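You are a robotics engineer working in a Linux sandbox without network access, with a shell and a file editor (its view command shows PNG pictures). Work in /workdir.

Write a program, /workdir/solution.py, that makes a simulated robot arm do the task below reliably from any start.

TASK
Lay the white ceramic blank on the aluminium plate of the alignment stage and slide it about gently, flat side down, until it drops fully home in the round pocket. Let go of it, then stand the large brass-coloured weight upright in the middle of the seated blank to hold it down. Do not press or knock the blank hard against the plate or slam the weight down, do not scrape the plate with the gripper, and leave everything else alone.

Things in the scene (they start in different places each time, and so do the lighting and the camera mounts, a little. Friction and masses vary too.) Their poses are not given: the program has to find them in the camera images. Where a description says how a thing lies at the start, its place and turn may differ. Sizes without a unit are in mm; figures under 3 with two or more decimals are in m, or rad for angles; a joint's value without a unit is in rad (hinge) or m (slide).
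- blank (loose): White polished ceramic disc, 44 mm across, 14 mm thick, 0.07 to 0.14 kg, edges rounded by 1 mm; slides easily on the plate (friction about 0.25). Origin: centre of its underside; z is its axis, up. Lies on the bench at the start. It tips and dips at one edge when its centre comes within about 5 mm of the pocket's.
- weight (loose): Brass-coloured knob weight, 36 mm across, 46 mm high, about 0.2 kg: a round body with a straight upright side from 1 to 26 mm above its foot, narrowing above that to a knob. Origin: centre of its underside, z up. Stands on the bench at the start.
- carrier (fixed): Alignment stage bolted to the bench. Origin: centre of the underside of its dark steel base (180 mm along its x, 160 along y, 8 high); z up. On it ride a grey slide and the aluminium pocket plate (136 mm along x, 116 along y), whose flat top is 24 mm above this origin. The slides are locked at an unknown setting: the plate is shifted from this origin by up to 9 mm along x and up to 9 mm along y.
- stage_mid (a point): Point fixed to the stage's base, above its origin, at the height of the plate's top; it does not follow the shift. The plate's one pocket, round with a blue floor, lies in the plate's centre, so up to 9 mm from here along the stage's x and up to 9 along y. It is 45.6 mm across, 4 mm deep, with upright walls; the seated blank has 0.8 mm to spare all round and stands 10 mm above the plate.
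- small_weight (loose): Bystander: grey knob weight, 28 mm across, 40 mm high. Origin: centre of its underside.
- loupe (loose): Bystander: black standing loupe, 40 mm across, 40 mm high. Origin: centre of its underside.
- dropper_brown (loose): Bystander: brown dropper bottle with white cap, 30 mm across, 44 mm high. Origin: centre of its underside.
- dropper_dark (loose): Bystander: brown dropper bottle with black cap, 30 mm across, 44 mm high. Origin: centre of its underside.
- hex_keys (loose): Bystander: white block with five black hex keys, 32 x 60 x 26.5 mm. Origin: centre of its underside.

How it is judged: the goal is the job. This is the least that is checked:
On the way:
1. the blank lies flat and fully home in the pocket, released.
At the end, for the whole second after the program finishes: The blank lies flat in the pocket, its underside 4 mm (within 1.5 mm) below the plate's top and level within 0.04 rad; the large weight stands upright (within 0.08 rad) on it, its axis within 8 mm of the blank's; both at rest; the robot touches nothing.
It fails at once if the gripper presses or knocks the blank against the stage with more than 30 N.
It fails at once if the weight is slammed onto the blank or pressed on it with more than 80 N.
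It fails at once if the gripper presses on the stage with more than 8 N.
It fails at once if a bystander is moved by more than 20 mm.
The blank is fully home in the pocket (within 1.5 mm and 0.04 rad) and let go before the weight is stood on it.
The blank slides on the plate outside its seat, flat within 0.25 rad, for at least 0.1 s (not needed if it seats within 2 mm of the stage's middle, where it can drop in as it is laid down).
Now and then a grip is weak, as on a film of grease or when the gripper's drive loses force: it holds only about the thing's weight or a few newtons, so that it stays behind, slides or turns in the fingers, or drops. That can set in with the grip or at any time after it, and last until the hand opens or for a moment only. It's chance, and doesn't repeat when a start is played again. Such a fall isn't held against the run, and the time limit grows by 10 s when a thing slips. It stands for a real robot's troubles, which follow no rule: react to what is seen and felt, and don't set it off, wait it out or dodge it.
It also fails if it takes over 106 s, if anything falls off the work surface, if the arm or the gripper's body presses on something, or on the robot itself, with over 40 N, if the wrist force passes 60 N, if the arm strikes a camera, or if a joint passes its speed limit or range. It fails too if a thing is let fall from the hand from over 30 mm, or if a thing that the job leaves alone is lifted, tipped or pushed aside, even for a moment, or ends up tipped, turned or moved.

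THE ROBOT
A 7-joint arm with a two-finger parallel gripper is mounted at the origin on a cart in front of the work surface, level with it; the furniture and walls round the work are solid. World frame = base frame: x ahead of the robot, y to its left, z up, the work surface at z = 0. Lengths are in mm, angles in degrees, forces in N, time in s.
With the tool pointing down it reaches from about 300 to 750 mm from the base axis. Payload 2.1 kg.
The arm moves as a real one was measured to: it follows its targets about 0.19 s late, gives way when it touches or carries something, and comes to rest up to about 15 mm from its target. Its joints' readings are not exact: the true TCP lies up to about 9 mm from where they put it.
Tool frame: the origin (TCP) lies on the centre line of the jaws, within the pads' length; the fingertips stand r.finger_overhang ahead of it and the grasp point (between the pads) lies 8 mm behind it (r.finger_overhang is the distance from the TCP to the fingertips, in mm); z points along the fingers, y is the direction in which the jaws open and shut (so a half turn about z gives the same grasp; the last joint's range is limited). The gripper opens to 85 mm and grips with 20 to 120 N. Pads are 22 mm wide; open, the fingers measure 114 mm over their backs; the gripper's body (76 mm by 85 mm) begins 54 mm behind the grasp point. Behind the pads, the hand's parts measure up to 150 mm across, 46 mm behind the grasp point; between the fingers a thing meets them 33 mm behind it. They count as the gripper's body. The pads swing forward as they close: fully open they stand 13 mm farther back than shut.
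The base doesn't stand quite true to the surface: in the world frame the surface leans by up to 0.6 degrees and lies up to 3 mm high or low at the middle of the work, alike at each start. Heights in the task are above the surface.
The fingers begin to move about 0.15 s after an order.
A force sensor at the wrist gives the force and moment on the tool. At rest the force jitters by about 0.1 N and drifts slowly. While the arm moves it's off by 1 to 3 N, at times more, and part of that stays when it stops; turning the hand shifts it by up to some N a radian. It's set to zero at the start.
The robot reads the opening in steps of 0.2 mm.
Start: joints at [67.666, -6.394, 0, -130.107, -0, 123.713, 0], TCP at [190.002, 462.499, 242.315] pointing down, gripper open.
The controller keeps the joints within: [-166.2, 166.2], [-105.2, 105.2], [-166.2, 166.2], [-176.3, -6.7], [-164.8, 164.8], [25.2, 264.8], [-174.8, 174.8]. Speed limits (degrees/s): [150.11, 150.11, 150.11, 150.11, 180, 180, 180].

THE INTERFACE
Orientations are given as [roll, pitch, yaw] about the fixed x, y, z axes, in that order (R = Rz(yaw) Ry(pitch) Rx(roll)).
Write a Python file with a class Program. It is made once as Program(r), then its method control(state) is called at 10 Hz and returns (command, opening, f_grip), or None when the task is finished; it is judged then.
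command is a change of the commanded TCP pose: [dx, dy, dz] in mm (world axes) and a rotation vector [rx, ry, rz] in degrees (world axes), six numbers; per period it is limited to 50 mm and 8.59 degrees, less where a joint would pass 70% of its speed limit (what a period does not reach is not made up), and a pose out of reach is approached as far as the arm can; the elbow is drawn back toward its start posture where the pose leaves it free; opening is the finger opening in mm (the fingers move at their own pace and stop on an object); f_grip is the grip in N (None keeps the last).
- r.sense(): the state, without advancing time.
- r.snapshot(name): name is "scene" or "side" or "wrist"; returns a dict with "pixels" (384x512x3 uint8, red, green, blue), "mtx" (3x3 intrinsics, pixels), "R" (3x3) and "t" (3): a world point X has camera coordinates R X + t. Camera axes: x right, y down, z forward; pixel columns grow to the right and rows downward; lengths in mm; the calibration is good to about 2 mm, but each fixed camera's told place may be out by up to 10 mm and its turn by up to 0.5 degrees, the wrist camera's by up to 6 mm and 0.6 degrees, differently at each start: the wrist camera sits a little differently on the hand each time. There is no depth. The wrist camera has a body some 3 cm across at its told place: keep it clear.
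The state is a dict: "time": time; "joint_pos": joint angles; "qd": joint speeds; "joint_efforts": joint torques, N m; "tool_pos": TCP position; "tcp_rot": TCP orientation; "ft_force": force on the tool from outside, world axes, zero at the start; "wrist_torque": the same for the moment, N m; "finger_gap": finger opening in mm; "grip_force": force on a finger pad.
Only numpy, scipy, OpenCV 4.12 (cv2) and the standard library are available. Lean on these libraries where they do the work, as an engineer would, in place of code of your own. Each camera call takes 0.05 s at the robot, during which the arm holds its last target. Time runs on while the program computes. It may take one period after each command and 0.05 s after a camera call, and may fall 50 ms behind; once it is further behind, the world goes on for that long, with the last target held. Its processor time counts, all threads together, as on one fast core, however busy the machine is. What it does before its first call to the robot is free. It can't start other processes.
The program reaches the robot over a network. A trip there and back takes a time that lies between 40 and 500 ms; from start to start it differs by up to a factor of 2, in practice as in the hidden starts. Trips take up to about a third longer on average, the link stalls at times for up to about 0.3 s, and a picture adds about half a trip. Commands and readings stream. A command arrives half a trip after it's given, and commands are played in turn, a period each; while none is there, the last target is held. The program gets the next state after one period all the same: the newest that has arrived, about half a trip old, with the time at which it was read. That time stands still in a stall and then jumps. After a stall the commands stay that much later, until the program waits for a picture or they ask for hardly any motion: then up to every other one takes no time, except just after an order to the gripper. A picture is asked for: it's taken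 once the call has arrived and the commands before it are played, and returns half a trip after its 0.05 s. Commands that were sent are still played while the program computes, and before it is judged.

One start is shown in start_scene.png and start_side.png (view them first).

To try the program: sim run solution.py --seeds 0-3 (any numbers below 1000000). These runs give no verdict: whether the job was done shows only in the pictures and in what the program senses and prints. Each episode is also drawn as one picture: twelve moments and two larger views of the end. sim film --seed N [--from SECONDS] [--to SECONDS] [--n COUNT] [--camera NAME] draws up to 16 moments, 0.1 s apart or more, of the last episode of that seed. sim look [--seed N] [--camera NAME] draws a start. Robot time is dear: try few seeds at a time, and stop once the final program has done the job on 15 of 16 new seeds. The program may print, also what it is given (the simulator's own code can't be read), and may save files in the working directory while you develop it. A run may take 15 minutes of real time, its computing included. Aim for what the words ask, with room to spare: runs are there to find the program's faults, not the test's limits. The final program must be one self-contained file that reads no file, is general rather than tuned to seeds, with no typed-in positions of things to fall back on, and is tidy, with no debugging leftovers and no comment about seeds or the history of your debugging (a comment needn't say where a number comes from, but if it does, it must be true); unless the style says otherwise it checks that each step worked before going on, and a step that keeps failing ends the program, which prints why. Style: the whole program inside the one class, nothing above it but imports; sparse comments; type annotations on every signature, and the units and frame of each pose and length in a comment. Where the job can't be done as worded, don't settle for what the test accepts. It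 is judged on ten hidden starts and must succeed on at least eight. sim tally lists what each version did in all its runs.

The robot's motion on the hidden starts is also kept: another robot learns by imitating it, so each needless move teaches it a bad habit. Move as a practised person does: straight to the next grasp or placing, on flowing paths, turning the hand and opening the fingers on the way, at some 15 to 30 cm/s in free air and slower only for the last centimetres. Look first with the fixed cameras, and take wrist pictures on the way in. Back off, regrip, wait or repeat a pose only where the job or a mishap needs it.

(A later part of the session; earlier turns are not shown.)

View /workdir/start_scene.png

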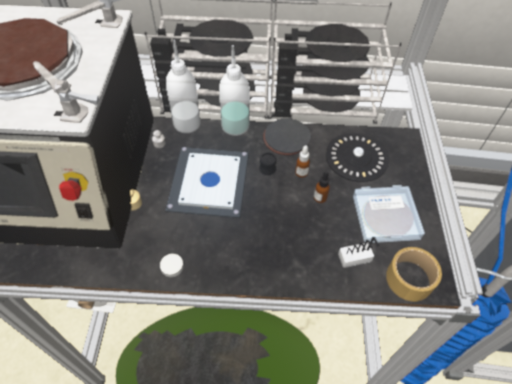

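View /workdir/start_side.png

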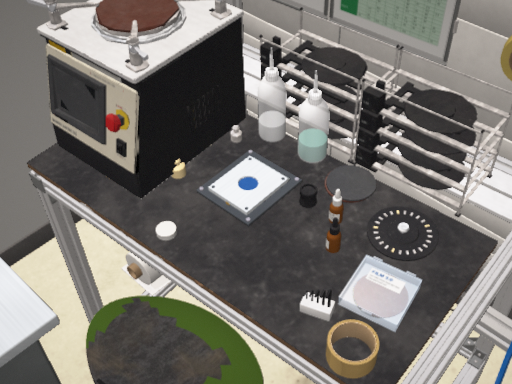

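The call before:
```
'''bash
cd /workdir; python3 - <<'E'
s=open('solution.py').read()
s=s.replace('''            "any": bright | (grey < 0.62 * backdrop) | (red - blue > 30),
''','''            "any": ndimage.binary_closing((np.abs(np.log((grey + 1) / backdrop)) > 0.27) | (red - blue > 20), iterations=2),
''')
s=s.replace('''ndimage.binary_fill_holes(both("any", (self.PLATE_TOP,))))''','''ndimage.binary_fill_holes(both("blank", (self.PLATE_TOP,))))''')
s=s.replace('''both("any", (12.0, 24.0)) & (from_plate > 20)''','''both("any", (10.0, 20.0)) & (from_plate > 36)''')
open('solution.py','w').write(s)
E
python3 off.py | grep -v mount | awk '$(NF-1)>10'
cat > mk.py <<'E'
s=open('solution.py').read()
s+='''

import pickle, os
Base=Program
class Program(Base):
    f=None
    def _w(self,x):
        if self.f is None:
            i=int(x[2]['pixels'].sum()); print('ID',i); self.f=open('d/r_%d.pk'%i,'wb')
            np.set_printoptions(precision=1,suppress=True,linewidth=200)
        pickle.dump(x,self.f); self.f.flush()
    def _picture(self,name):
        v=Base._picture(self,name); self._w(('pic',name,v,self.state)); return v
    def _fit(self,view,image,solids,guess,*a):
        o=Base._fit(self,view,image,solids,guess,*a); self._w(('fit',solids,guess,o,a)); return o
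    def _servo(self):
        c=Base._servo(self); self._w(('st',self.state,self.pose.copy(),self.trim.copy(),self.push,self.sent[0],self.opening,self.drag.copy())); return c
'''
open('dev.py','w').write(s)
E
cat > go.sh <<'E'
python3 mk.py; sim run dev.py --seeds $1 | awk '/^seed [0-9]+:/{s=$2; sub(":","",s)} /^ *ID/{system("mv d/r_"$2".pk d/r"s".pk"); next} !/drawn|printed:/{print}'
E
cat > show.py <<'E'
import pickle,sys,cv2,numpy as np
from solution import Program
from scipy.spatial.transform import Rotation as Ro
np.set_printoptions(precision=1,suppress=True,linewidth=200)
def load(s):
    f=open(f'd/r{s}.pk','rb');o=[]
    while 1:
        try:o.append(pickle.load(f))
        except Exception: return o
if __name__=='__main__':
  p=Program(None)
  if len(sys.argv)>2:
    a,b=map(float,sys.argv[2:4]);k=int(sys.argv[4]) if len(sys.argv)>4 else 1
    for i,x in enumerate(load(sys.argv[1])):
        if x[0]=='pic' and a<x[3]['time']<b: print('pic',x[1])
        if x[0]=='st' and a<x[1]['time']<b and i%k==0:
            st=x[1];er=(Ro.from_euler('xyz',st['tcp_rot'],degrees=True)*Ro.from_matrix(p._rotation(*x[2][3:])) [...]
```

View /workdir/m.png

View /workdir/m2.png

```text
grasp blank [603. -47.   0.] -100.0 45.0 54.40569283371886 0.0
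grasp weight [698.7 -94.3   0. ] -80.0 30.0 43.310385615054656 0.0
grasp weight [586.6 -34.9  -0. ] -90.0 45.0 772.7885298390465 0.0
grasp blank [651.1 -45.8   0. ] -90.0 40.0 49.87745222118751 0.0
grasp blank [565.  -27.2   0. ] -90.0 45.0 673.8561090752996 0.0
grasp weight [672.1 -30.8  -0. ] -90.0 45.0 809.1966378688713 0.0
grasp weight [626.  -35.6   0. ] -80.0 45.0 286.7358982456383 0.0
grasp blank [535.7 -66.    0. ] -100.0 35.0 11.123779954841464 0.0
grasp weight [470.3 -47.    0. ] -90.0 45.0 24.609722249714412 0.0
seed 2: ran (26.29 s, 0.07 s of it while the program computed)
  peaks (forces smoothed over 0.04 s; joint_speed as a share of its limit): {'wrist_N': 13.51, 'joint_speed': 0.42}
    mount [-4.6  0.8 -0.9] 0.6888888888888889
    grasp blank [ 518.3 -220.3   -0. ] -90.0 10.0 0.0 0.0
    blank [ 513.  -242.9    5.1] 0.9666666666666667
    blank [ 512.4 -242.     2.9] 0.9444444444444444
    held [ 512.4 -241.1    2.9] 0.7888888888888889 [ 3.  -0.1 14.1] 40.778999999999996 [-0.1  0.3 -2.1]
    pocket [ 550.4 -370.1   10. ] 0.5888888888888889
    landed [ 548.5 -381.5   24.1] (array([ 548.4, -381.4,   23.6]), np.float64(0.7))
    pocket [ 551.6 -365.6   24.1] 0.3888888888888889
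    drop 3.978822595664006 [-0.4 -0.6]
    grasp weight [522.5 -99.1   0. ] -90.0 30.0 0.0 0.0
    weight [ 512.6 -128.7    6.4] 0.7666666666666667
    weight [ 512.2 -128.6    6.1] 0.9222222222222223
    held [ 512.5 -127.6    3.6] 0.7555555555555555 [11.6 -0.6 18.5] 33.534 [-0.3 -0.3 -1.5]
    Done.
1 run
5.1 [ 515.8 -240.    77.1  -90.    10. ] [ 1.6  9.8 16.8] [0.2 0.8 0.1] F [-0.3  0.  -0.6] tr [ 0.2 -0.7  0.2] p0.0 g62.1/0
5.2 [ 514.6 -243.1   65.5  -90.    10. ] [ 3.2 10.7 28.9] [0.1 0.8 0. ] F [-0.6 -0.3  0. ] tr [ 0.1 -1.  -0. ] p0.0 g62.1/0
5.3 [ 513.4 -246.    54.6  -90.    10. ] [ 4.8 12.3 39.6] [ 0.1  0.6 -0.1] F [-0.3  0.3  0.8] tr [ 0.1 -1.1 -0.1] p0.0 g62.1/0
5.3 [ 513.  -246.9   51.1  -90.    10. ] [ 5.7 11.6 39.5] [ 0.1  0.4 -0.2] F [-0.1  0.4  0.5] tr [ 0.1 -1.1 -0.1] p0.0 g62.1/0
pic wrist
5.7 [ 512.9 -246.    46.2  -90.    10. ] [-4.5 -0.9  3.2] [-0.2  0.8 -0. ] F [ 0.  -0.7 -0.5] tr [ 0.4 -1.1  0.1] p0.0 g62.1/0
5.8 [ 512.8 -245.1   41.2  -90.    10. ] [-5.6 -2.7  3.3] [-0.2  0.9 -0. ] F [-0.4  0.1 -0.5] tr [ 0.9 -0.9  0.6] p0.0 g62.1/0
5.9 [ 512.7 -244.1   36.3  -90.    10. ] [-5.5 -3.6  7.5] [-0.2  0.9 -0. ] F [-0.5 -0.3  0.1] tr [ 1.4 -0.8  1.1] p0.0 g62.1/0
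6.0 [ 512.6 -243.2   31.4  -90.    10. ] [-4.3 -3.8 12.4] [-0.2  0.8  0. ] F [-0.9  0.3  0.5] tr [ 1.8 -0.7  1.3] p0.0 g62.1/0
6.1 [ 512.6 -242.3   26.6  -90.    10. ] [-2.8 -3.6 16.7] [-0.2  0.6  0.1] F [-0.5  0.   0.2] tr [ 2.  -0.6  1.3] p0.0 g62.1/0
6.2 [ 512.5 -241.6   22.8  -90.    10. ] [-1.2 -2.8 17.9] [-0.1  0.3  0.1] F [-0.4 -0.1  0.4] tr [ 2.  -0.6  1.2] p0.0 g62.1/0
6.3 [ 512.4 -241.1   20.2  -90.    10. ] [-0.7 -2.4 17.1] [-0.   0.2  0.1] F [-0.5  0.   0.4] tr [ 2.1 -0.7  1.1] p0.0 g62.1/0
6.4 [ 512.4 -240.9   19.4  -90.    10. ] [-0.7 -1.4 12. ] [0.  0.1 0.1] F [-0.1  0.1 -0.1] tr [ 2.1 -0.7  1. ] p0.0 g62.1/0
6.5 [ 512.4 -240.9   19.4  -90.    10. ] [-0.8 -0.6  7.3] [0.1 0.1 0. ] F [ 0.1 -0.5 -0.4] tr [ 2.2 -0.7  1. ] p0.0 g62.1/0
6.6 [ 512.4 -240.9   19.4  -90.    10. ] [-0.7  0.3  2.4] [0.1 0.  0. ] F [-0.9 -0.4 -0.3] tr [ 2.2 -0.8  1. ] p0.0 g62.1/0
6.7 [ 512.4 -240.9   19.4  -90.    10. ] [-0.7  0.9 -0.6] [0.2 0.  0. ] F [-0.   0.5 -0.4] tr [ 2.3 -0.9  1.3] p0.0 g62.1/0
6.8 [ 512.4 -240.9   19.4  -90.    10. ] [-0.6  1.2 -2.5] [0.2 0.  0. ] F [-0.1  0.1 -0.1] tr [ 2.4 -1.1  1.6] p0.0 g62.1/0
6.9 [ 512.4 -240.9   19.4  -90.    10. ] [-0.4  1.2 -2.8] [0.2 0.  0. ] F [-0.3 -0.   0.2] tr [ 2.4 -1.2  2. ] p0.0 g62.1/0
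7.0 [ 512.4 -240.9   19.4  -90.    10. ] [-0.4  1.  -3.1] [ 0.2 -0.   0. ] F [-0.3  0.2  0.1] tr [ 2.5 -1.4  2.3] p0.0 g62.1/0
7.1 [ 512.4 -240.9   19.4  -90.    10. ] [-0.4  0.8 -3.3] [ 0.2 -0.   0. ] F [-0.3 -0.1  0.1] tr [ 2.5 -1.4  2.7] p0.0 g48.9/0
pic wrist
7.5 [ 512.4 -242.    25.3  -90.    10. ] [-0.4  1.6 -8.2] [0.2 0.  0. ] F [-0.4  0.1 -1.2] tr [ 2.6 -1.5  3.1] p0.0 g40.8/40
7.6 [ 512.4 -244.    37.1  -90.    10. ] [ -0.4   3.7 -20.2] [0.2 0.  0. ] F [-0.4  0.1 -1.2] tr [ 2.6 -1.6  3.6] p0.0 g40.8/40
7.7 [ 512.4 -247.2   54.8  -90.    10. ] [ -0.4   6.7 -37.9] [ 0.2  0.  -0. ] F [-0.5 -0.1 -1.3] tr [ 2.7 -1.8  4.1] p0.0 g40.8/40
7.8 [ 512.7 -251.9   78.3  -90.    10. ] [ -0.7  11.4 -61.4] [ 0.2  0.  -0. ] F [-0.7  0.1 -1.6] tr [ 2.7 -1.9  4.3] p0.0 g40.8/40
7.9 [ 515.8 -263.8   99.9  -90.    10. ] [ -3.5  22.6 -81.7] [0.1 0.  0. ] F [-1.2 -0.  -1.9] tr [ 2.7 -1.8  4.3] p0.0 g40.8/40
8.0 [ 522.4 -283.3  113.6  -90.    10. ] [ -8.4  38.6 -87.3] [-0.5 -0.3  0. ] F [-1.1  0.9 -2. ] tr [ 2.5 -1.7  3.9] p0.0 g40.8/40
8.1 [ 530.9 -306.   119.3  -90.    10. ] [-16.9  57.7 -79.5] [-0.7 -0.3  0. ] F [-0.8  0.7 -0.9] tr [ 2.2 -1.5  3.5] p0.0 g40.8/41
8.2 [ 539.2 -327.7  120.4  -90.    10. ] [-24.8  76.  -65.6] [-0.7 -0.3  0. ] F [-0.6 -0.4 -2.1] tr [ 2.  -1.4  3.2] p0.0 g40.8/41
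8.3 [ 546.2 -345.7  121.1  -90.    10. ] [-27.4  84.2 -37.3] [-0.6 -0.6  0.2] F [-1.8  1.2 -0.7] tr [ 1.8 -1.3  2.9] p0.0 g40.8/41
8.4 [ 551.8 -360.2  121.6  -90.    10. ] [-27.5  84.9 -17.5] [-0.7 -0.9  0.1] F [-0.8  1.  -0.5] tr [ 1.6 -1.1  2.6] p0.0 g40.8/41
8.5 [ 555.9 -370.9  122.   -90.    10. ] [-26.7  76.2  -2.5] [-0.8 -1.1 -0.2] F [ 1.3 -1.   0.8] tr [ 1.5 -1.   2.3] p0.0 g40.8/41
8.6 [ 556.7 -372.9  122.1  -90.    10. ] [-22.2  53.5   5.7] [-0.9 -1.1 -0.4] F [ 0.3 -0.3 -1.9] tr [ 1.3 -0.9  2.1] p0.0 g40.8/41
pic wrist
9.0 [ 555.8 -374.4  111.2  -90.    10. ] [-3.1  1.8  6.7] [-0.7 -0.4 -0.5] F [-0.8 -1.  -1.8] tr [ 1.7 -0.8  2.4] p0.0 g40.8/41
9.1 [ 555.  -375.8  100.4  -90.    10. ] [ 1.1  0.7 15.2] [-0.6 -0.3 -0.4] F [-0.2 -0.8 -1.3] tr [ 1.7 -0.6  2.7] p0.0 g40.8/41
9.2 [ 554.2 -377.3   89.5  -90.    10. ] [ 4.1  2.2 25.6] [-0.6 -0.3 -0.3] F [-0.2 -0.4 -1.8] tr [ 1.5 -0.5  2.7] p0.0 g40.8/41
9.3 [ 553.3 -378.7   78.6  -90.    10. ] [ 5.7  4.4 35.9] [-0.5 -0.3 -0.2] F [-0.1  0.2 -1. ] tr [ 1.4 -0.5  2.6] p0.0 g40.8/41
9.3 [ 552.5 -380.2   67.7  -90.    10. ] [ 5.7  6.5 43.6] [-0.3 -0.1 -0.1] F [0.2 0.5 0.1] tr [ 1.4 -0.5  2.6] p0.0 g40.8/41
9.4 [ 551.7 -381.5   56.9  -90.    10. ] [ 4.   7.9 45.9] [ 0.   0.2 -0.1] F [ 0.2  0.4 -0.4] tr [ 1.4 -0.5  2.6] p0.0 g40.8/41
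9.6 [ 550.9 -382.7   46.   -90.    10. ] [ 2.4  7.9 45.5] [ 0.2  0.4 -0.1] F [ 0.5 -0.  -1.8] tr [ 1.3 -0.5  2.5] p0.0 g40.8/41
9.6 [ 550.3 -383.4   35.7  -90.    10. ] [ 1.7  7.5 47.3] [ 0.2  0.5 -0.1] F [-0.7 -0.5 -1.9] tr [ 1.3 -0.5  2.4] p0.0 g40.8/41
9.8 [ 550.3 -382.6   31.4  -90.    10. ] [-0.3  4.8 35.2] [ 0.3  0.6 -0.1] F [ 0.2 -0.7 -1.9] tr [ 1.3 -0.5  2.4] p0.0 g40.8/41
9.8 [ 550.3 -382.6   29.9  -90.    10. ] [-1.3  3.6 26.1] [ 0.3  0.6 -0.1] F [-0.3 -0.2 -1.5] tr [ 1.2 -0.5  2.3] p0.0 g40.8/41
10.0 [ 550.3 -382.6   28.4  -90.    10. ] [-2.4  2.6 15.3] [ 0.3  0.6 -0.1] F [-0.4 -0.9 -1.1] tr [ 1.2 -0.5  2.3] p0.0 g40.8/41
pic wrist
10.3 [ 550.4 -381.4   38.5  -90.    10. ] [-1.9  0.4 -0.1] [ 0.3  0.3 -0.1] F [-1.9  0.5  5.3] tr [ 1.4 -0.6  2.3] p-0.5 g40.8/42
10.4 [ 550.5 -380.2   38.5  -90.    10. ] [-2.  -0.8 -0.1] [ 0.3  0.3 -0.1] F [-1.9  0.5  5.5] tr [ 1.7 -0.8  2.3] p-1.0 g40.8/42
10.5 [ 550.6 -379.1   38.5  -90.    10. ] [-2.1 -2.  -0.1] [ 0.3  0.3 -0.1] F [-1.9  0.5  5.4] tr [ 1.9 -0.9  2.3] p-1.5 g40.8/42
10.6 [ 550.7 -377.9   38.5  -90.    10. ] [-2.1 -3.2 -0. ] [ 0.3  0.3 -0. ] F [-1.7  0.1  4.4] tr [ 2.1 -1.   2.3] p-1.8 g40.8/42
10.7 [ 550.8 -376.7   38.5  -90.    10. ] [-1.8 -4.3  0.1] [0.3 0.3 0.1] F [-1.  -0.1  1. ] tr [ 2.3 -1.   2.3] p-1.4 g40.8/42
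10.8 [ 550.9 -375.5   38.5  -90.    10. ] [-0.9 -4.9  0.2] [0.2 0.2 0.1] F [-0.7 -0.6 -0.6] tr [ 2.4 -0.9  2.3] p-0.6 g40.8/42
10.9 [ 550.9 -374.3   38.5  -90.    10. ] [-0.  -5.1  0.1] [0.2 0.2 0.1] F [-0.6 -0.2 -0.2] tr [ 2.3 -0.8  2.3] p-0.0 g40.8/42
11.0 [ 551.  -373.1   38.5  -90.    10. ] [ 1.1 -5.   0.1] [0.1 0.1 0.2] F [-0.6 -0.3 -0.1] tr [ 2.2 -0.7  2.3] p0.6 g40.8/42
11.1 [ 551.1 -371.9   38.5  -90.    10. ] [ 1.5 -5.4  0.1] [0.1 0.1 0.2] F [-0.6 -0.3  0.5] tr [ 1.9 -0.5  2.3] p1.1 g40.8/42
11.2 [ 551.2 -370.7   38.5  -90.    10. ] [ 1.6 -5.9  0. ] [0.  0.  0.1] F [-0.6 -0.6  1. ] tr [ 1.7 -0.3  2.3] p1.5 g40.8/42
11.3 [ 551.3 -369.5   38.5  -90.    10. ] [ 1.6 -6.5 -0. ] [-0.1  0.   0.1] F [-0.8 -0.9  1.3] tr [ 1.5 -0.1  2.3] p1.9 g40.8/42
11.4 [ 551.4 -368.3   38.5  -90.    10. ] [ 1.5 -7.  -0.1] [-0.1 -0.   0.1] F [-0.3 -0.6  2.1] tr [1.3 0.3 2.3] p2.0 g40.8/42
11.5 [ 551.5 -367.1   38.5  -90.    10. ] [ 1.4 -7.4 -0.1] [-0.2 -0.1  0.1] F [-0.3 -1.1  2. ] tr [1.  0.6 2.3] p2.2 g40.8/42
11.6 [ 551.5 -365.9   38.5  -90.    10. ] [ 1.3 -7.5 -0.1] [-0.2 -0.1  0. ] F [-0.1 -1.1  2.3] tr [0.9 1.  2.3] p2.4 g40.8/42
11.7 [ 551.6 -365.2   38.5  -90.    10. ] [ 1.2 -7.  -0.2] [-0.2 -0.1  0. ] F [-0.2 -1.   2.9] tr [0.7 1.4 2.3] p2.4 g40.8/42
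11.8 [ 551.6 -365.2   38.5  -90.    10. ] [ 1.1 -5.7 -0.2] [-0.2 -0.1  0. ] F [-0.3 -1.5  3.1] tr [0.5 1.7 2.3] p2.4 g40.8/42
11.9 [ 551.6 -365.2   38.5  -90.    10. ] [ 1.1 -4.4 -0.3] [-0.2 -0.1 -0. ] F [-0.3 -1.1  3.2] tr [0.4 2.1 2.3] p2.3 g40.8/42
12.0 [ 551.6 -365.2   38.5  -90.    10. ] [ 1.1 -2.5 -0.3] [-0.2 -0.1 -0. ] F [-0.2 -1.   3. ] tr [0.2 2.3 2.3] p2.3 g40.8/42
12.1 [ 551.6 -365.2   38.5  -90.    10. ] [ 1.  -0.9 -0.4] [-0.1 -0.1 -0. ] F [ 0.  -0.9  2.4] tr [0.1 2.3 2.3] p2.4 g40.8/42
12.2 [ 551.6 -365.2   38.5  -90.    10. ] [ 0.9  0.4 -0.6] [-0.1 -0.1 -0. ] F [ 0.2 -1.1  2.3] tr [-0.   2.3  2.3] p2.6 g40.8/42
12.3 [ 551.6 -365.2   38.5  -90.    10. ] [-0.7  2.4 -2.5] [0.1 0.1 0. ] F [ 0.5 -1.8 -1.3] tr [0.1 2.  2.3] p3.4 g40.8/42
12.4 [ 551.6 -365.2   38.5  -90.    10. ] [-1.4  2.1 -4. ] [-0.1  0.1  0. ] F [-0.3 -0.4  2.8] tr [0.3 1.7 2.3] p3.5 g40.8/42
12.5 [ 551.6 -365.2   38.5  -90.    10. ] [-1.4  2.2 -3.9] [-0.  0.  0.] F [ 0.7 -1.3  0. ] tr [0.4 1.5 2.3] p4.1 g40.8/42
12.6 [ 551.6 -365.2   38.5  -90.    10. ] [-1.4  2.2 -3.9] [-0.  0.  0.] F [ 0.8 -1.4 -0.4] tr [0.6 1.2 2.3] p4.7 g40.8/42
12.7 [ 551.6 -365.2   38.5  -90.    10. ] [-1.4  2.2 -3.9] [-0.  0.  0.] F [ 1.  -1.4 -0.6] tr [0.7 1.  2.3] p5.4 g40.8/42
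12.8 [ 551.6 -365.2   38.5  -90.    10. ] [-1.4  2.2 -3.9] [-0.  0.  0.] F [ 1.2 -1.3 -0.6] tr [0.9 0.7 2.3] p6.2 g40.8/42
12.9 [ 551.6 -365.2   38.5  -90.    10. ] [-1.4  2.2 -3.9] [-0.   0.1  0. ] F [ 1.3 -1.5  0.3] tr [1.1 0.4 2.3] p6.7 g40.8/42
13.0 [ 551.6 -365.2   38.5  -90.    10. ] [-1.4  2.2 -4. ] [-0.   0.1  0. ] F [ 0.7 -1.   1.8] tr [1.2 0.2 2.3] p6.9 g40.8/42
13.1 [ 551.6 -365.2   38.5  -90.    10. ] [-1.4  2.2 -4.1] [-0.   0.1  0. ] F [ 0.  -0.4  3.2] tr [ 1.4 -0.1  2.3] p6.9 g40.8/42
13.2 [ 551.6 -365.2   38.5  -90.    10. ] [-1.4  2.1 -4.1] [-0.   0.1  0. ] F [-0.7 -0.1  4.5] tr [ 1.6 -0.3  2.3] p6.6 g40.8/42
13.3 [ 551.6 -365.2   38.5  -90.    10. ] [-1.3  2.1 -4.1] [-0.   0.1  0. ] F [-1.1  0.2  5.4] tr [ 1.7 -0.6  2.3] p6.1 g40.8/42
13.4 [ 551.6 -365.2   38.5  -90.    10. ] [-1.3  2.1 -4.1] [0.  0.1 0. ] F [-1.2  0.3  5.5] tr [ 1.9 -0.8  2.3] p5.6 g40.8/42
13.5 [ 551.6 -365.2   38.5  -90.    10. ] [-1.3  2.1 -4.1] [0.  0.1 0. ] F [-1.6  0.7  5.4] tr [ 2.  -1.1  2.3] p5.1 g40.8/42
13.6 [ 551.6 -365.2   38.5  -90.    10. ] [-1.3  2.1 -4.1] [0. 0. 0.] F [-1.5  0.7  5.2] tr [ 2.2 -1.3  2.3] p4.7 g40.8/42
13.7 [ 551.6 -365.2   38.5  -90.    10. ] [-1.2  2.1 -4.1] [0. 0. 0.] F [-1.5  0.8  4.7] tr [ 2.3 -1.6  2.3] p4.3 g40.8/42
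13.8 [ 551.6 -365.2   38.5  -90.    10. ] [-1.1  1.9 -4.1] [0. 0. 0.] F [-1.5  0.7  4.1] tr [ 2.5 -1.8  2.3] p4.1 g40.8/42
13.9 [ 551.6 -365.2   38.5  -90.    10. ] [-0.9  1.8 -4.1] [0. 0. 0.] F [-1.2  0.9  3.7] tr [ 2.6 -2.   2.3] p4.0 g40.8/42
14.0 [ 551.6 -365.2   38.5  -90.    10. ] [-0.5  1.4 -4. ] [-0. -0. -0.] F [-1.3  0.5  3. ] tr [ 2.6 -2.2  2.3] p4.0 g40.8/42
14.1 [ 551.6 -365.2   38.5  -90.    10. ] [-0.2  1.1 -4. ] [-0.  -0.1 -0. ] F [-1.1  0.8  3. ] tr [ 2.7 -2.4  2.3] p4.0 g40.8/42
14.2 [ 551.6 -365.2   38.5  -90.    10. ] [ 0.   0.9 -4. ] [-0.  -0.1 -0. ] F [-1.2  0.6  2.8] tr [ 2.7 -2.5  2.3] p4.0 g40.8/42
pic wrist
14.6 [ 551.6 -365.2   34.5  -90.    10. ] [0.7 0.3 0. ] [-0.1 -0.1 -0. ] F [-1.4  1.   3. ] tr [ 2.6 -2.5  2.3] p0.0 g40.8/42
14.7 [ 551.6 -365.2   34.5  -90.    10. ] [ 0.7  0.3 -0. ] [-0.1 -0.1 -0. ] F [-1.4  1.   2.9] tr [ 2.5 -2.5  2.3] p0.0 g40.8/42
14.8 [ 551.6 -365.2   34.5  -90.    10. ] [ 0.7  0.3 -0. ] [-0.1 -0.1 -0. ] F [-1.4  1.   2.8] tr [ 2.4 -2.6  2.3] p0.0 g40.8/42
14.9 [ 551.6 -365.2   34.5  -90.    10. ] [ 0.7  0.3 -0.1] [-0.  -0.1 -0. ] F [-0.6  0.1  0.1] tr [ 2.3 -2.6  2.3] p0.0 g44.3/0
15.0 [ 551.6 -365.2   34.5  -90.    10. ] [ 1.4 -0.3 -0.3] [-0.1 -0.2 -0. ] F [-0.6 -0.   0.2] tr [ 2.2 -2.5  2.4] p0.0 g58.8/0
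15.1 [ 551.6 -366.2   40.4  -90.    10. ] [ 2.   0.  -6.2] [-0.1 -0.2 -0.1] F [-0.9  0.5  0.2] tr [ 1.9 -2.4  2.4] p0.0 g61.9/0
15.2 [ 551.6 -368.3   52.2  -90.    10. ] [  2.3   1.7 -18. ] [-0.1 -0.3 -0.1] F [-0.6  0.4 -0. ] tr [ 1.7 -2.2  2.4] p0.0 g62.1/0
15.3 [ 551.6 -370.9   66.9  -90.    10. ] [  2.4   4.  -32.9] [-0.1 -0.3 -0.1] F [-0.5  0.1  0.1] tr [ 1.4 -2.1  2.7] p0.0 g62.1/0
15.4 [ 551.6 -372.8   77.7  -90.    10. ] [  2.5   5.8 -43.5] [-0.1 -0.3 -0.1] F [-0.7  0.3 -0. ] tr [ 1.4 -2.1  2.7] p0.0 g62.1/0
15.5 [ 551.6 -373.9   83.7  -90.    10. ] [  3.4   5.9 -48.2] [-0.2 -0.4 -0.1] F [-0.8  0.2 -0. ] tr [ 1.4 -2.1  2.7] p0.0 g62.1/0
pic wrist
15.9 [ 551.6 -374.9   89.6  -90.    10. ] [  5.8  -1.7 -15.3] [-0.3 -0.7 -0. ] F [-0.1 -0.1  1.4] tr [ 1.2 -1.9  2.8] p0.0 g62.1/0
16.0 [ 551.6 -377.   101.5  -90.    10. ] [  5.5  -1.  -17.1] [-0.4 -0.8 -0.1] F [ 0.1 -0.3  0.9] tr [ 0.8 -1.5  2.9] p0.0 g62.1/0
16.1 [ 550.5 -370.4  115.2  -90.    10.8] [  6.4  -7.7 -28.6] [-1.1 -0.8 -0.1] F [-0.5  0.1  0.6] tr [ 0.3 -1.1  3. ] p0.0 g62.1/0
16.1 [ 547.6 -347.9  118.4  -90.    12.7] [  8.9 -30.  -31.9] [-3.  -0.7 -0.1] F [-0.6 -0.  -0. ] tr [ 0.1 -1.   3.3] p0.0 g62.1/0
16.3 [ 544.4 -321.2  117.8  -90.    15. ] [ 11.7 -56.5 -30.5] [-5.2 -0.6 -0.1] F [-0.4  0.2 -0.9] tr [ 0.1 -1.   3.2] p0.0 g54.0/0
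16.4 [ 541.1 -294.6  115.5  -90.    17.2] [ 14.2 -82.5 -22.2] [-7.2 -0.4 -0. ] F [-0.3 -0.6 -0.6] tr [ 0.1 -0.9  3.1] p0.0 g54.0/0
16.5 [ 537.9 -268.1  112.3  -90.    19.4] [  16.3 -104.1   -8.9] [-8.7 -0.2 -0.1] F [-0.4 -1.8 -0.7] tr [ 0.1 -0.8  2.8] p0.0 g54.0/0
16.6 [ 534.8 -241.6  108.6  -90.    21.6] [  19.2 -116.5    4. ] [-9.5 -0.4 -0.1] F [-0.1 -2.4  0.4] tr [ 0.1 -0.8  2.6] p0.0 g54.0/0
16.7 [ 531.6 -215.1  104.9  -90.    23.8] [  22.2 -120.3   11.7] [-9.8 -0.7 -0.1] F [-1.5 -0.5  0.4] tr [ 0.1 -0.7  2.3] p0.0 g54.0/0
16.8 [ 528.6 -190.8  101.6  -90.    25.8] [  22.8 -116.1   14.1] [-9.4 -0.6  0. ] F [-1.8 -0.9  0.2] tr [ 0.1 -0.6  2.1] p0.0 g54.0/0
16.8 [ 526.2 -170.1   98.7  -90.    27.5] [  24.7 -131.9   16.5] [-10.6  -0.5   0.1] F [-1.2 -0.9  0.3] tr [ 0.1 -0.6  1.9] p0.0 g54.0/0
17.0 [ 524.1 -153.    96.3  -90.    28.9] [ 18.3 -94.9  11.6] [-7.3  0.2  0.4] F [-0.1 -0.4  0. ] tr [ 0.  -0.5  1.7] p0.0 g54.0/0
17.1 [ 522.5 -139.6   94.5  -90.    30. ] [ 15.7 -84.3   9.5] [-6.6  0.5  0.6] F [ 0.5  2.7 -0.3] tr [ 0.  -0.4  1.5] p0.0 g54.0/0
17.2 [ 522.5 -139.5   94.4  -90.    30. ] [ 13.  -71.5   7.4] [-5.7  0.7  0.6] F [-2.  -0.2  0.9] tr [ 0.  -0.4  1.4] p0.0 g54.0/0
pic wrist
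17.6 [ 519.7 -140.1   82.8  -90.    30. ] [3.8 1.3 8.9] [0.  0.9 0.5] F [-0.1  0.6  0.6] tr [-0.1 -0.5  1.3] p0.0 g54.0/0
17.7 [ 516.9 -140.7   71.1  -90.    30. ] [ 5.2  4.3 19.9] [0.1 0.9 0.5] F [-0.4 -0.  -0.4] tr [-0.2 -0.8  1.2] p0.0 g54.0/0
17.8 [ 514.1 -141.3   59.5  -90.    30. ] [ 7.7  5.1 32.1] [0.1 0.9 0.4] F [-0.4  0.1  0.1] tr [-0.3 -1.1  0.8] p0.0 g54.0/0
17.9 [ 512.6 -141.6   53.2  -90.    30. ] [ 9.3  4.8 37.3] [-0.   0.7  0.4] F [-0.2 -0.4  1. ] tr [-0.3 -1.2  0.8] p0.0 g54.0/0
pic wrist
18.3 [ 512.5 -139.1   48.9  -90.    30. ] [-1.3 -0.8  8.4] [-0.2  0.5  0.2] F [0.  0.1 0. ] tr [-0.3 -1.2  0.8] p0.0 g54.0/0
18.4 [ 512.5 -136.6   44.6  -90.    30. ] [-3.1 -3.3  4.8] [-0.1  0.7  0.2] F [-0.3 -0.4 -0.2] tr [ 0.1 -1.3  1.1] p0.0 g54.0/0
18.5 [ 512.4 -134.1   40.2  -90.    30. ] [-3.4 -5.6  7. ] [-0.   0.7  0.2] F [-0.4  0.2 -0.2] tr [ 0.5 -1.4  1.6] p0.0 g54.0/0
18.6 [ 512.3 -131.6   35.9  -90.    30. ] [-3.2 -8.2 11.3] [-0.1  0.6  0.1] F [-0.5  0.2 -0.2] tr [ 0.8 -1.3  1.7] p0.0 g54.0/0
18.7 [ 512.3 -129.4   31.9  -90.    30. ] [ -2.7 -10.7  15.1] [-0.1  0.5  0.1] F [-0.2 -0.2  0.3] tr [ 1.  -1.1  1.6] p0.0 g54.0/0
18.8 [ 512.2 -127.7   29.   -90.    30. ] [ -2.5 -11.8  16.5] [-0.1  0.4 -0. ] F [0.  0.5 0.4] tr [ 1.1 -1.   1.5] p0.0 g54.0/0
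18.9 [ 512.2 -126.6   27.1  -90.    30. ] [ -2.4 -10.9  15.4] [-0.   0.3 -0.1] F [-0.4 -0.3 -0.3] tr [ 1.2 -0.8  1.4] p0.0 g54.0/0
19.0 [ 512.2 -126.5   26.9  -90.    30. ] [-2.1 -8.1 11.8] [ 0.   0.2 -0.1] F [-0.3  0.4 -0.2] tr [ 1.4 -0.6  1.2] p0.0 g54.0/0
19.0 [ 512.2 -126.5   26.9  -90.    30. ] [-2.1 -8.1 11.8] [ 0.   0.2 -0.1] F [-0.3  0.4 -0.2] tr [ 1.5 -0.4  1. ] p0.0 g54.0/0
19.2 [ 512.2 -126.5   26.9  -90.    30. ] [-1.5 -1.7  2.9] [ 0.1  0.1 -0. ] F [-0.5  0.3 -0.1] tr [ 1.6 -0.4  0.9] p0.0 g54.0/0
19.3 [ 512.2 -126.5   26.9  -90.    30. ] [-1.5 -0.1  0.1] [0.1 0.2 0. ] F [-0.4 -0.3 -0.1] tr [ 1.8 -0.4  1. ] p0.0 g54.0/0
19.4 [ 512.2 -126.5   26.9  -90.    30. ] [-1.4  0.6 -1.4] [0.1 0.2 0. ] F [-0.3  0.1 -0.2] tr [ 2.  -0.5  1.2] p0.0 g54.0/0
19.5 [ 512.2 -126.5   26.9  -90.    30. ] [-1.4  0.6 -1.8] [ 0.1  0.1 -0. ] F [-0.3 -0.1 -0.1] tr [ 2.2 -0.6  1.4] p0.0 g54.0/0
19.6 [ 512.2 -126.5   26.9  -90.    30. ] [-1.3  0.4 -1.8] [ 0.1  0.1 -0. ] F [-0.3  0.   0. ] tr [ 2.3 -0.6  1.6] p0.0 g54.0/0
19.7 [ 512.2 -126.5   26.9  -90.    30. ] [-1.2  0.3 -1.8] [ 0.1  0.1 -0. ] F [-0.3  0.   0.1] tr [ 2.5 -0.7  1.8] p0.0 g54.0/0
pic wrist
20.1 [ 512.2 -129.5   32.1  -90.    30. ] [-0.3  2.7 -6.7] [-0.1 -0.  -0.1] F [-0.8 -0.4  0.7] tr [ 2.5 -0.7  2.1] p0.0 g33.5/50
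20.2 [ 512.2 -135.5   42.5  -90.    30. ] [ -0.4   8.7 -17.1] [-0.1 -0.  -0.1] F [-0.5 -0.  -1.4] tr [ 2.5 -0.9  2.6] p0.0 g33.9/36
20.3 [ 512.2 -144.5   58.1  -90.    30. ] [ -0.4  17.7 -32.7] [-0.1 -0.  -0.1] F [-0.5 -0.  -1.5] tr [ 2.6 -1.   3.1] p0.0 g34.2/36
20.4 [ 512.4 -157.2   78.4  -90.    30. ] [ -0.4  30.2 -52.9] [-0.1 -0.  -0.1] F [-0.8  0.4 -2.1] tr [ 2.6 -1.2  3.3] p0.0 g34.2/35
20.5 [ 514.2 -176.4   94.1  -90.    30. ] [ -1.2  47.8 -67.7] [-0.2 -0.2 -0.2] F [-0.6  1.3 -2.6] tr [ 2.6 -1.2  3.2] p0.0 g34.2/35
20.6 [ 517.  -198.9  104.6  -90.    30. ] [ -2.1  63.9 -71.8] [-0.3 -0.4 -0.4] F [-0.2  1.7 -3. ] tr [ 2.4 -1.1  3. ] p0.0 g34.2/35
20.7 [ 520.5 -222.6  111.7  -90.    30. ] [ -3.8  78.3 -65.4] [-0.3 -0.5 -0.3] F [ 0.3  1.6 -3.4] tr [ 2.2 -1.   2.7] p0.0 g34.2/35
20.8 [ 524.2 -246.8  116.5  -90.    30. ] [ -6.2  91.5 -53.9] [-0.3 -0.7 -0.2] F [-1.1  1.8 -2.8] tr [ 2.  -0.9  2.4] p0.0 g34.2/35
20.9 [ 528.2 -271.3  119.8  -90.    30. ] [ -9.  102.5 -41. ] [-0.4 -0.8 -0.1] F [-0.6 -0.4 -2. ] tr [ 1.8 -0.8  2.2] p0.0 g34.2/35
21.0 [ 532.3 -295.9  121.8  -90.    30. ] [-11.5 105.  -25. ] [-0.7 -1.  -0.2] F [ 0.5  0.3 -0.9] tr [ 1.6 -0.7  2. ] p0.0 g34.2/35
21.1 [ 536.4 -320.5  123.5  -90.    30. ] [-14.8 102.8 -13.1] [-0.9 -0.9 -0.5] F [-0.9  0.6 -0.6] tr [ 1.4 -0.7  1.8] p0.0 g34.2/35
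21.2 [ 540.5 -345.1  125.2  -90.    30. ] [-17.8 103.6  -7.7] [-1.  -0.8 -0.6] F [-2.6  1.9 -1.1] tr [ 1.3 -0.6  1.6] p0.0 g34.2/35
21.3 [ 544.2 -366.6  126.7  -90.    30. ] [-19.4 103.3  -5.7] [-1.  -0.7 -0.6] F [-0.9  2.  -1.3] tr [ 1.2 -0.5  1.4] p0.0 g34.2/35
21.4 [ 547.1 -384.3  127.9  -90.    30. ] [-20.1 103.2  -5.7] [-1.  -0.7 -0.6] F [-0.9  0.8 -2. ] tr [ 1.  -0.5  1.3] p0.0 g34.2/35
21.5 [ 549.5 -398.2  128.9  -90.    30. ] [-18.   87.4  -5.8] [-1.  -0.5 -0.6] F [ 0.8  0.2 -1.8] tr [ 0.9 -0.4  1.2] p0.0 g34.2/35
21.6 [ 551.  -407.3  129.5  -90.    30. ] [-15.4  71.   -5.6] [-0.9 -0.4 -0.6] F [-1.6  0.2 -2.8] tr [ 0.8 -0.4  1.1] p0.0 g34.2/35
pic wrist
22.0 [ 551.  -401.3  120.3  -90.    30. ] [-4.4  0.   4.9] [-0.5 -0.3 -0.2] F [ 0.4 -1.7 -1.8] tr [ 1.1 -0.5  1.3] p0.0 g34.2/35
22.1 [ 551.  -395.4  111.   -90.    30. ] [ -2.5 -12.6  12.2] [-0.4 -0.4 -0.1] F [-0.1 -1.3 -1.5] tr [ 1.4 -0.1  1.6] p0.0 g34.2/35
22.2 [ 551.  -389.4  101.8  -90.    30. ] [ -1.  -20.8  19.6] [-0.3 -0.4 -0. ] F [-0.3 -0.1 -1.8] tr [1.4 0.2 1.8] p0.0 g34.2/35
22.3 [ 551.  -383.5   92.6  -90.    30. ] [ -1.  -26.7  27.3] [-0.2 -0.4  0. ] F [-0.8 -0.8 -1. ] tr [1.5 0.4 1.8] p0.0 g34.2/35
22.4 [ 551.  -377.5   83.3  -90.    30. ] [ -1.  -28.5  32.1] [ 0.  -0.2  0.1] F [-0.1 -1.1 -0.7] tr [1.5 0.4 1.8] p0.0 g34.2/35
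22.5 [ 551.  -371.6   74.   -90.    30. ] [  0.6 -28.3  33.2] [ 0.1 -0.1  0.2] F [-0.7  0.2 -1.9] tr [1.4 0.4 1.8] p0.0 g34.2/35
22.6 [ 551.  -366.5   65.8  -90.    30. ] [  2.3 -26.6  32. ] [0.2 0.1 0.3] F [ 0.5 -1.3 -1.8] tr [1.4 0.4 1.7] p0.0 g34.2/35
22.7 [ 551.  -364.8   62.9  -90.    30. ] [  3.5 -21.5  25. ] [0.2 0.2 0.3] F [-0.2 -0.  -2.2] tr [1.4 0.4 1.7] p0.0 g34.2/35
22.8 [ 551.  -364.8   61.4  -90.    30. ] [  4.  -13.7  14.6] [0.2 0.3 0.3] F [-1.3 -0.5 -1.4] tr [1.3 0.3 1.7] p0.0 g34.2/35
22.9 [ 551.  -364.8   59.9  -90.    30. ] [ 3.8 -8.2  7.5] [0.2 0.4 0.2] F [-1.1 -0.1 -1.8] tr [1.3 0.3 1.7] p0.0 g34.2/35
23.0 [ 551.  -364.8   58.4  -90.    30. ] [ 3.  -2.7  0.5] [0.2 0.5 0.1] F [-1.1 -0.2 -2.8] tr [1.2 0.3 1.8] p0.0 g34.2/35
23.1 [ 551.  -364.8   56.9  -90.    30. ] [ 2.5 -0.2 -0.9] [0.2 0.6 0.1] F [-0.3 -0.1 -0.7] tr [1.  0.3 2.2] p0.0 g34.2/37
pic wrist
23.4 [ 551.  -364.8   55.9  -90.    30. ] [ 2.4 -0.1  0. ] [0.1 0.5 0. ] F [-0.5 -0.1  3.3] tr [0.7 0.3 2.2] p0.0 g34.2/37
23.6 [ 551.  -364.8   55.9  -90.    30. ] [ 2.4 -0.1 -0. ] [0.2 0.5 0. ] F [-0.4 -0.   3. ] tr [0.4 0.3 2.2] p0.0 g34.2/37
23.6 [ 551.  -364.8   55.9  -90.    30. ] [ 2.4 -0.1 -0. ] [0.2 0.5 0.1] F [-0.4  0.1  3.2] tr [0.1 0.3 2.2] p0.0 g34.2/36
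23.8 [ 551.  -364.8   55.9  -90.    30. ] [ 2.4 -0.1 -0. ] [0.2 0.4 0.1] F [0.  0.5 0.4] tr [-0.2  0.4  2.2] p0.0 g34.8/22
23.8 [ 551.  -364.8   55.9  -90.    30. ] [ 2.  -0.2 -1.7] [0.1 0.4 0. ] F [-0.2 -0.4  0.6] tr [-0.4  0.4  2.4] p0.0 g47.4/0
23.9 [ 551.  -367.8   61.1  -90.    30. ] [ 1.1  3.  -8.8] [0.1 0.4 0. ] F [-0.8 -0.4 -0.3] tr [-0.6  0.4  2.9] p0.0 g54.0/0
24.0 [ 551.  -373.8   71.5  -90.    30. ] [  0.2   9.4 -19.7] [0.1 0.3 0. ] F [-0.6 -0.1 -0.2] tr [-0.6  0.3  3.3] p0.0 g54.0/0
24.1 [ 551.  -381.3   84.5  -90.    30. ] [ -0.6  17.1 -31.7] [ 0.   0.3 -0. ] F [-0.3  0.1  0.1] tr [-0.5  0.2  3.7] p0.0 g54.0/0
24.2 [ 551.  -388.8   97.5  -90.    30. ] [ -0.6  24.3 -43.4] [ 0.   0.2 -0. ] F [-0.2 -0.2  0.3] tr [-0.5  0.1  3.8] p0.0 g54.0/0
24.4 [ 551.  -396.3  110.4  -90.    30. ] [  0.4  29.4 -52.9] [-0.2 -0.1 -0.1] F [-1.1 -0.  -0.3] tr [-0.5  0.1  3.7] p0.0 g54.0/0
24.5 [ 551.  -401.8  119.9  -90.    30. ] [  1.9  30.3 -55. ] [-0.4 -0.4 -0.2] F [-0.5 -0.2 -0.2] tr [-0.5  0.1  3.6] p0.0 g54.0/0
24.6 [ 551.  -404.8  125.2  -90.    30. ] [  2.3  27.3 -48.6] [-0.5 -0.6 -0.2] F [ 0.1 -1.  -0.1] tr [-0.5  0.1  3.4] p0.0 g54.0/0
pic wrist
```

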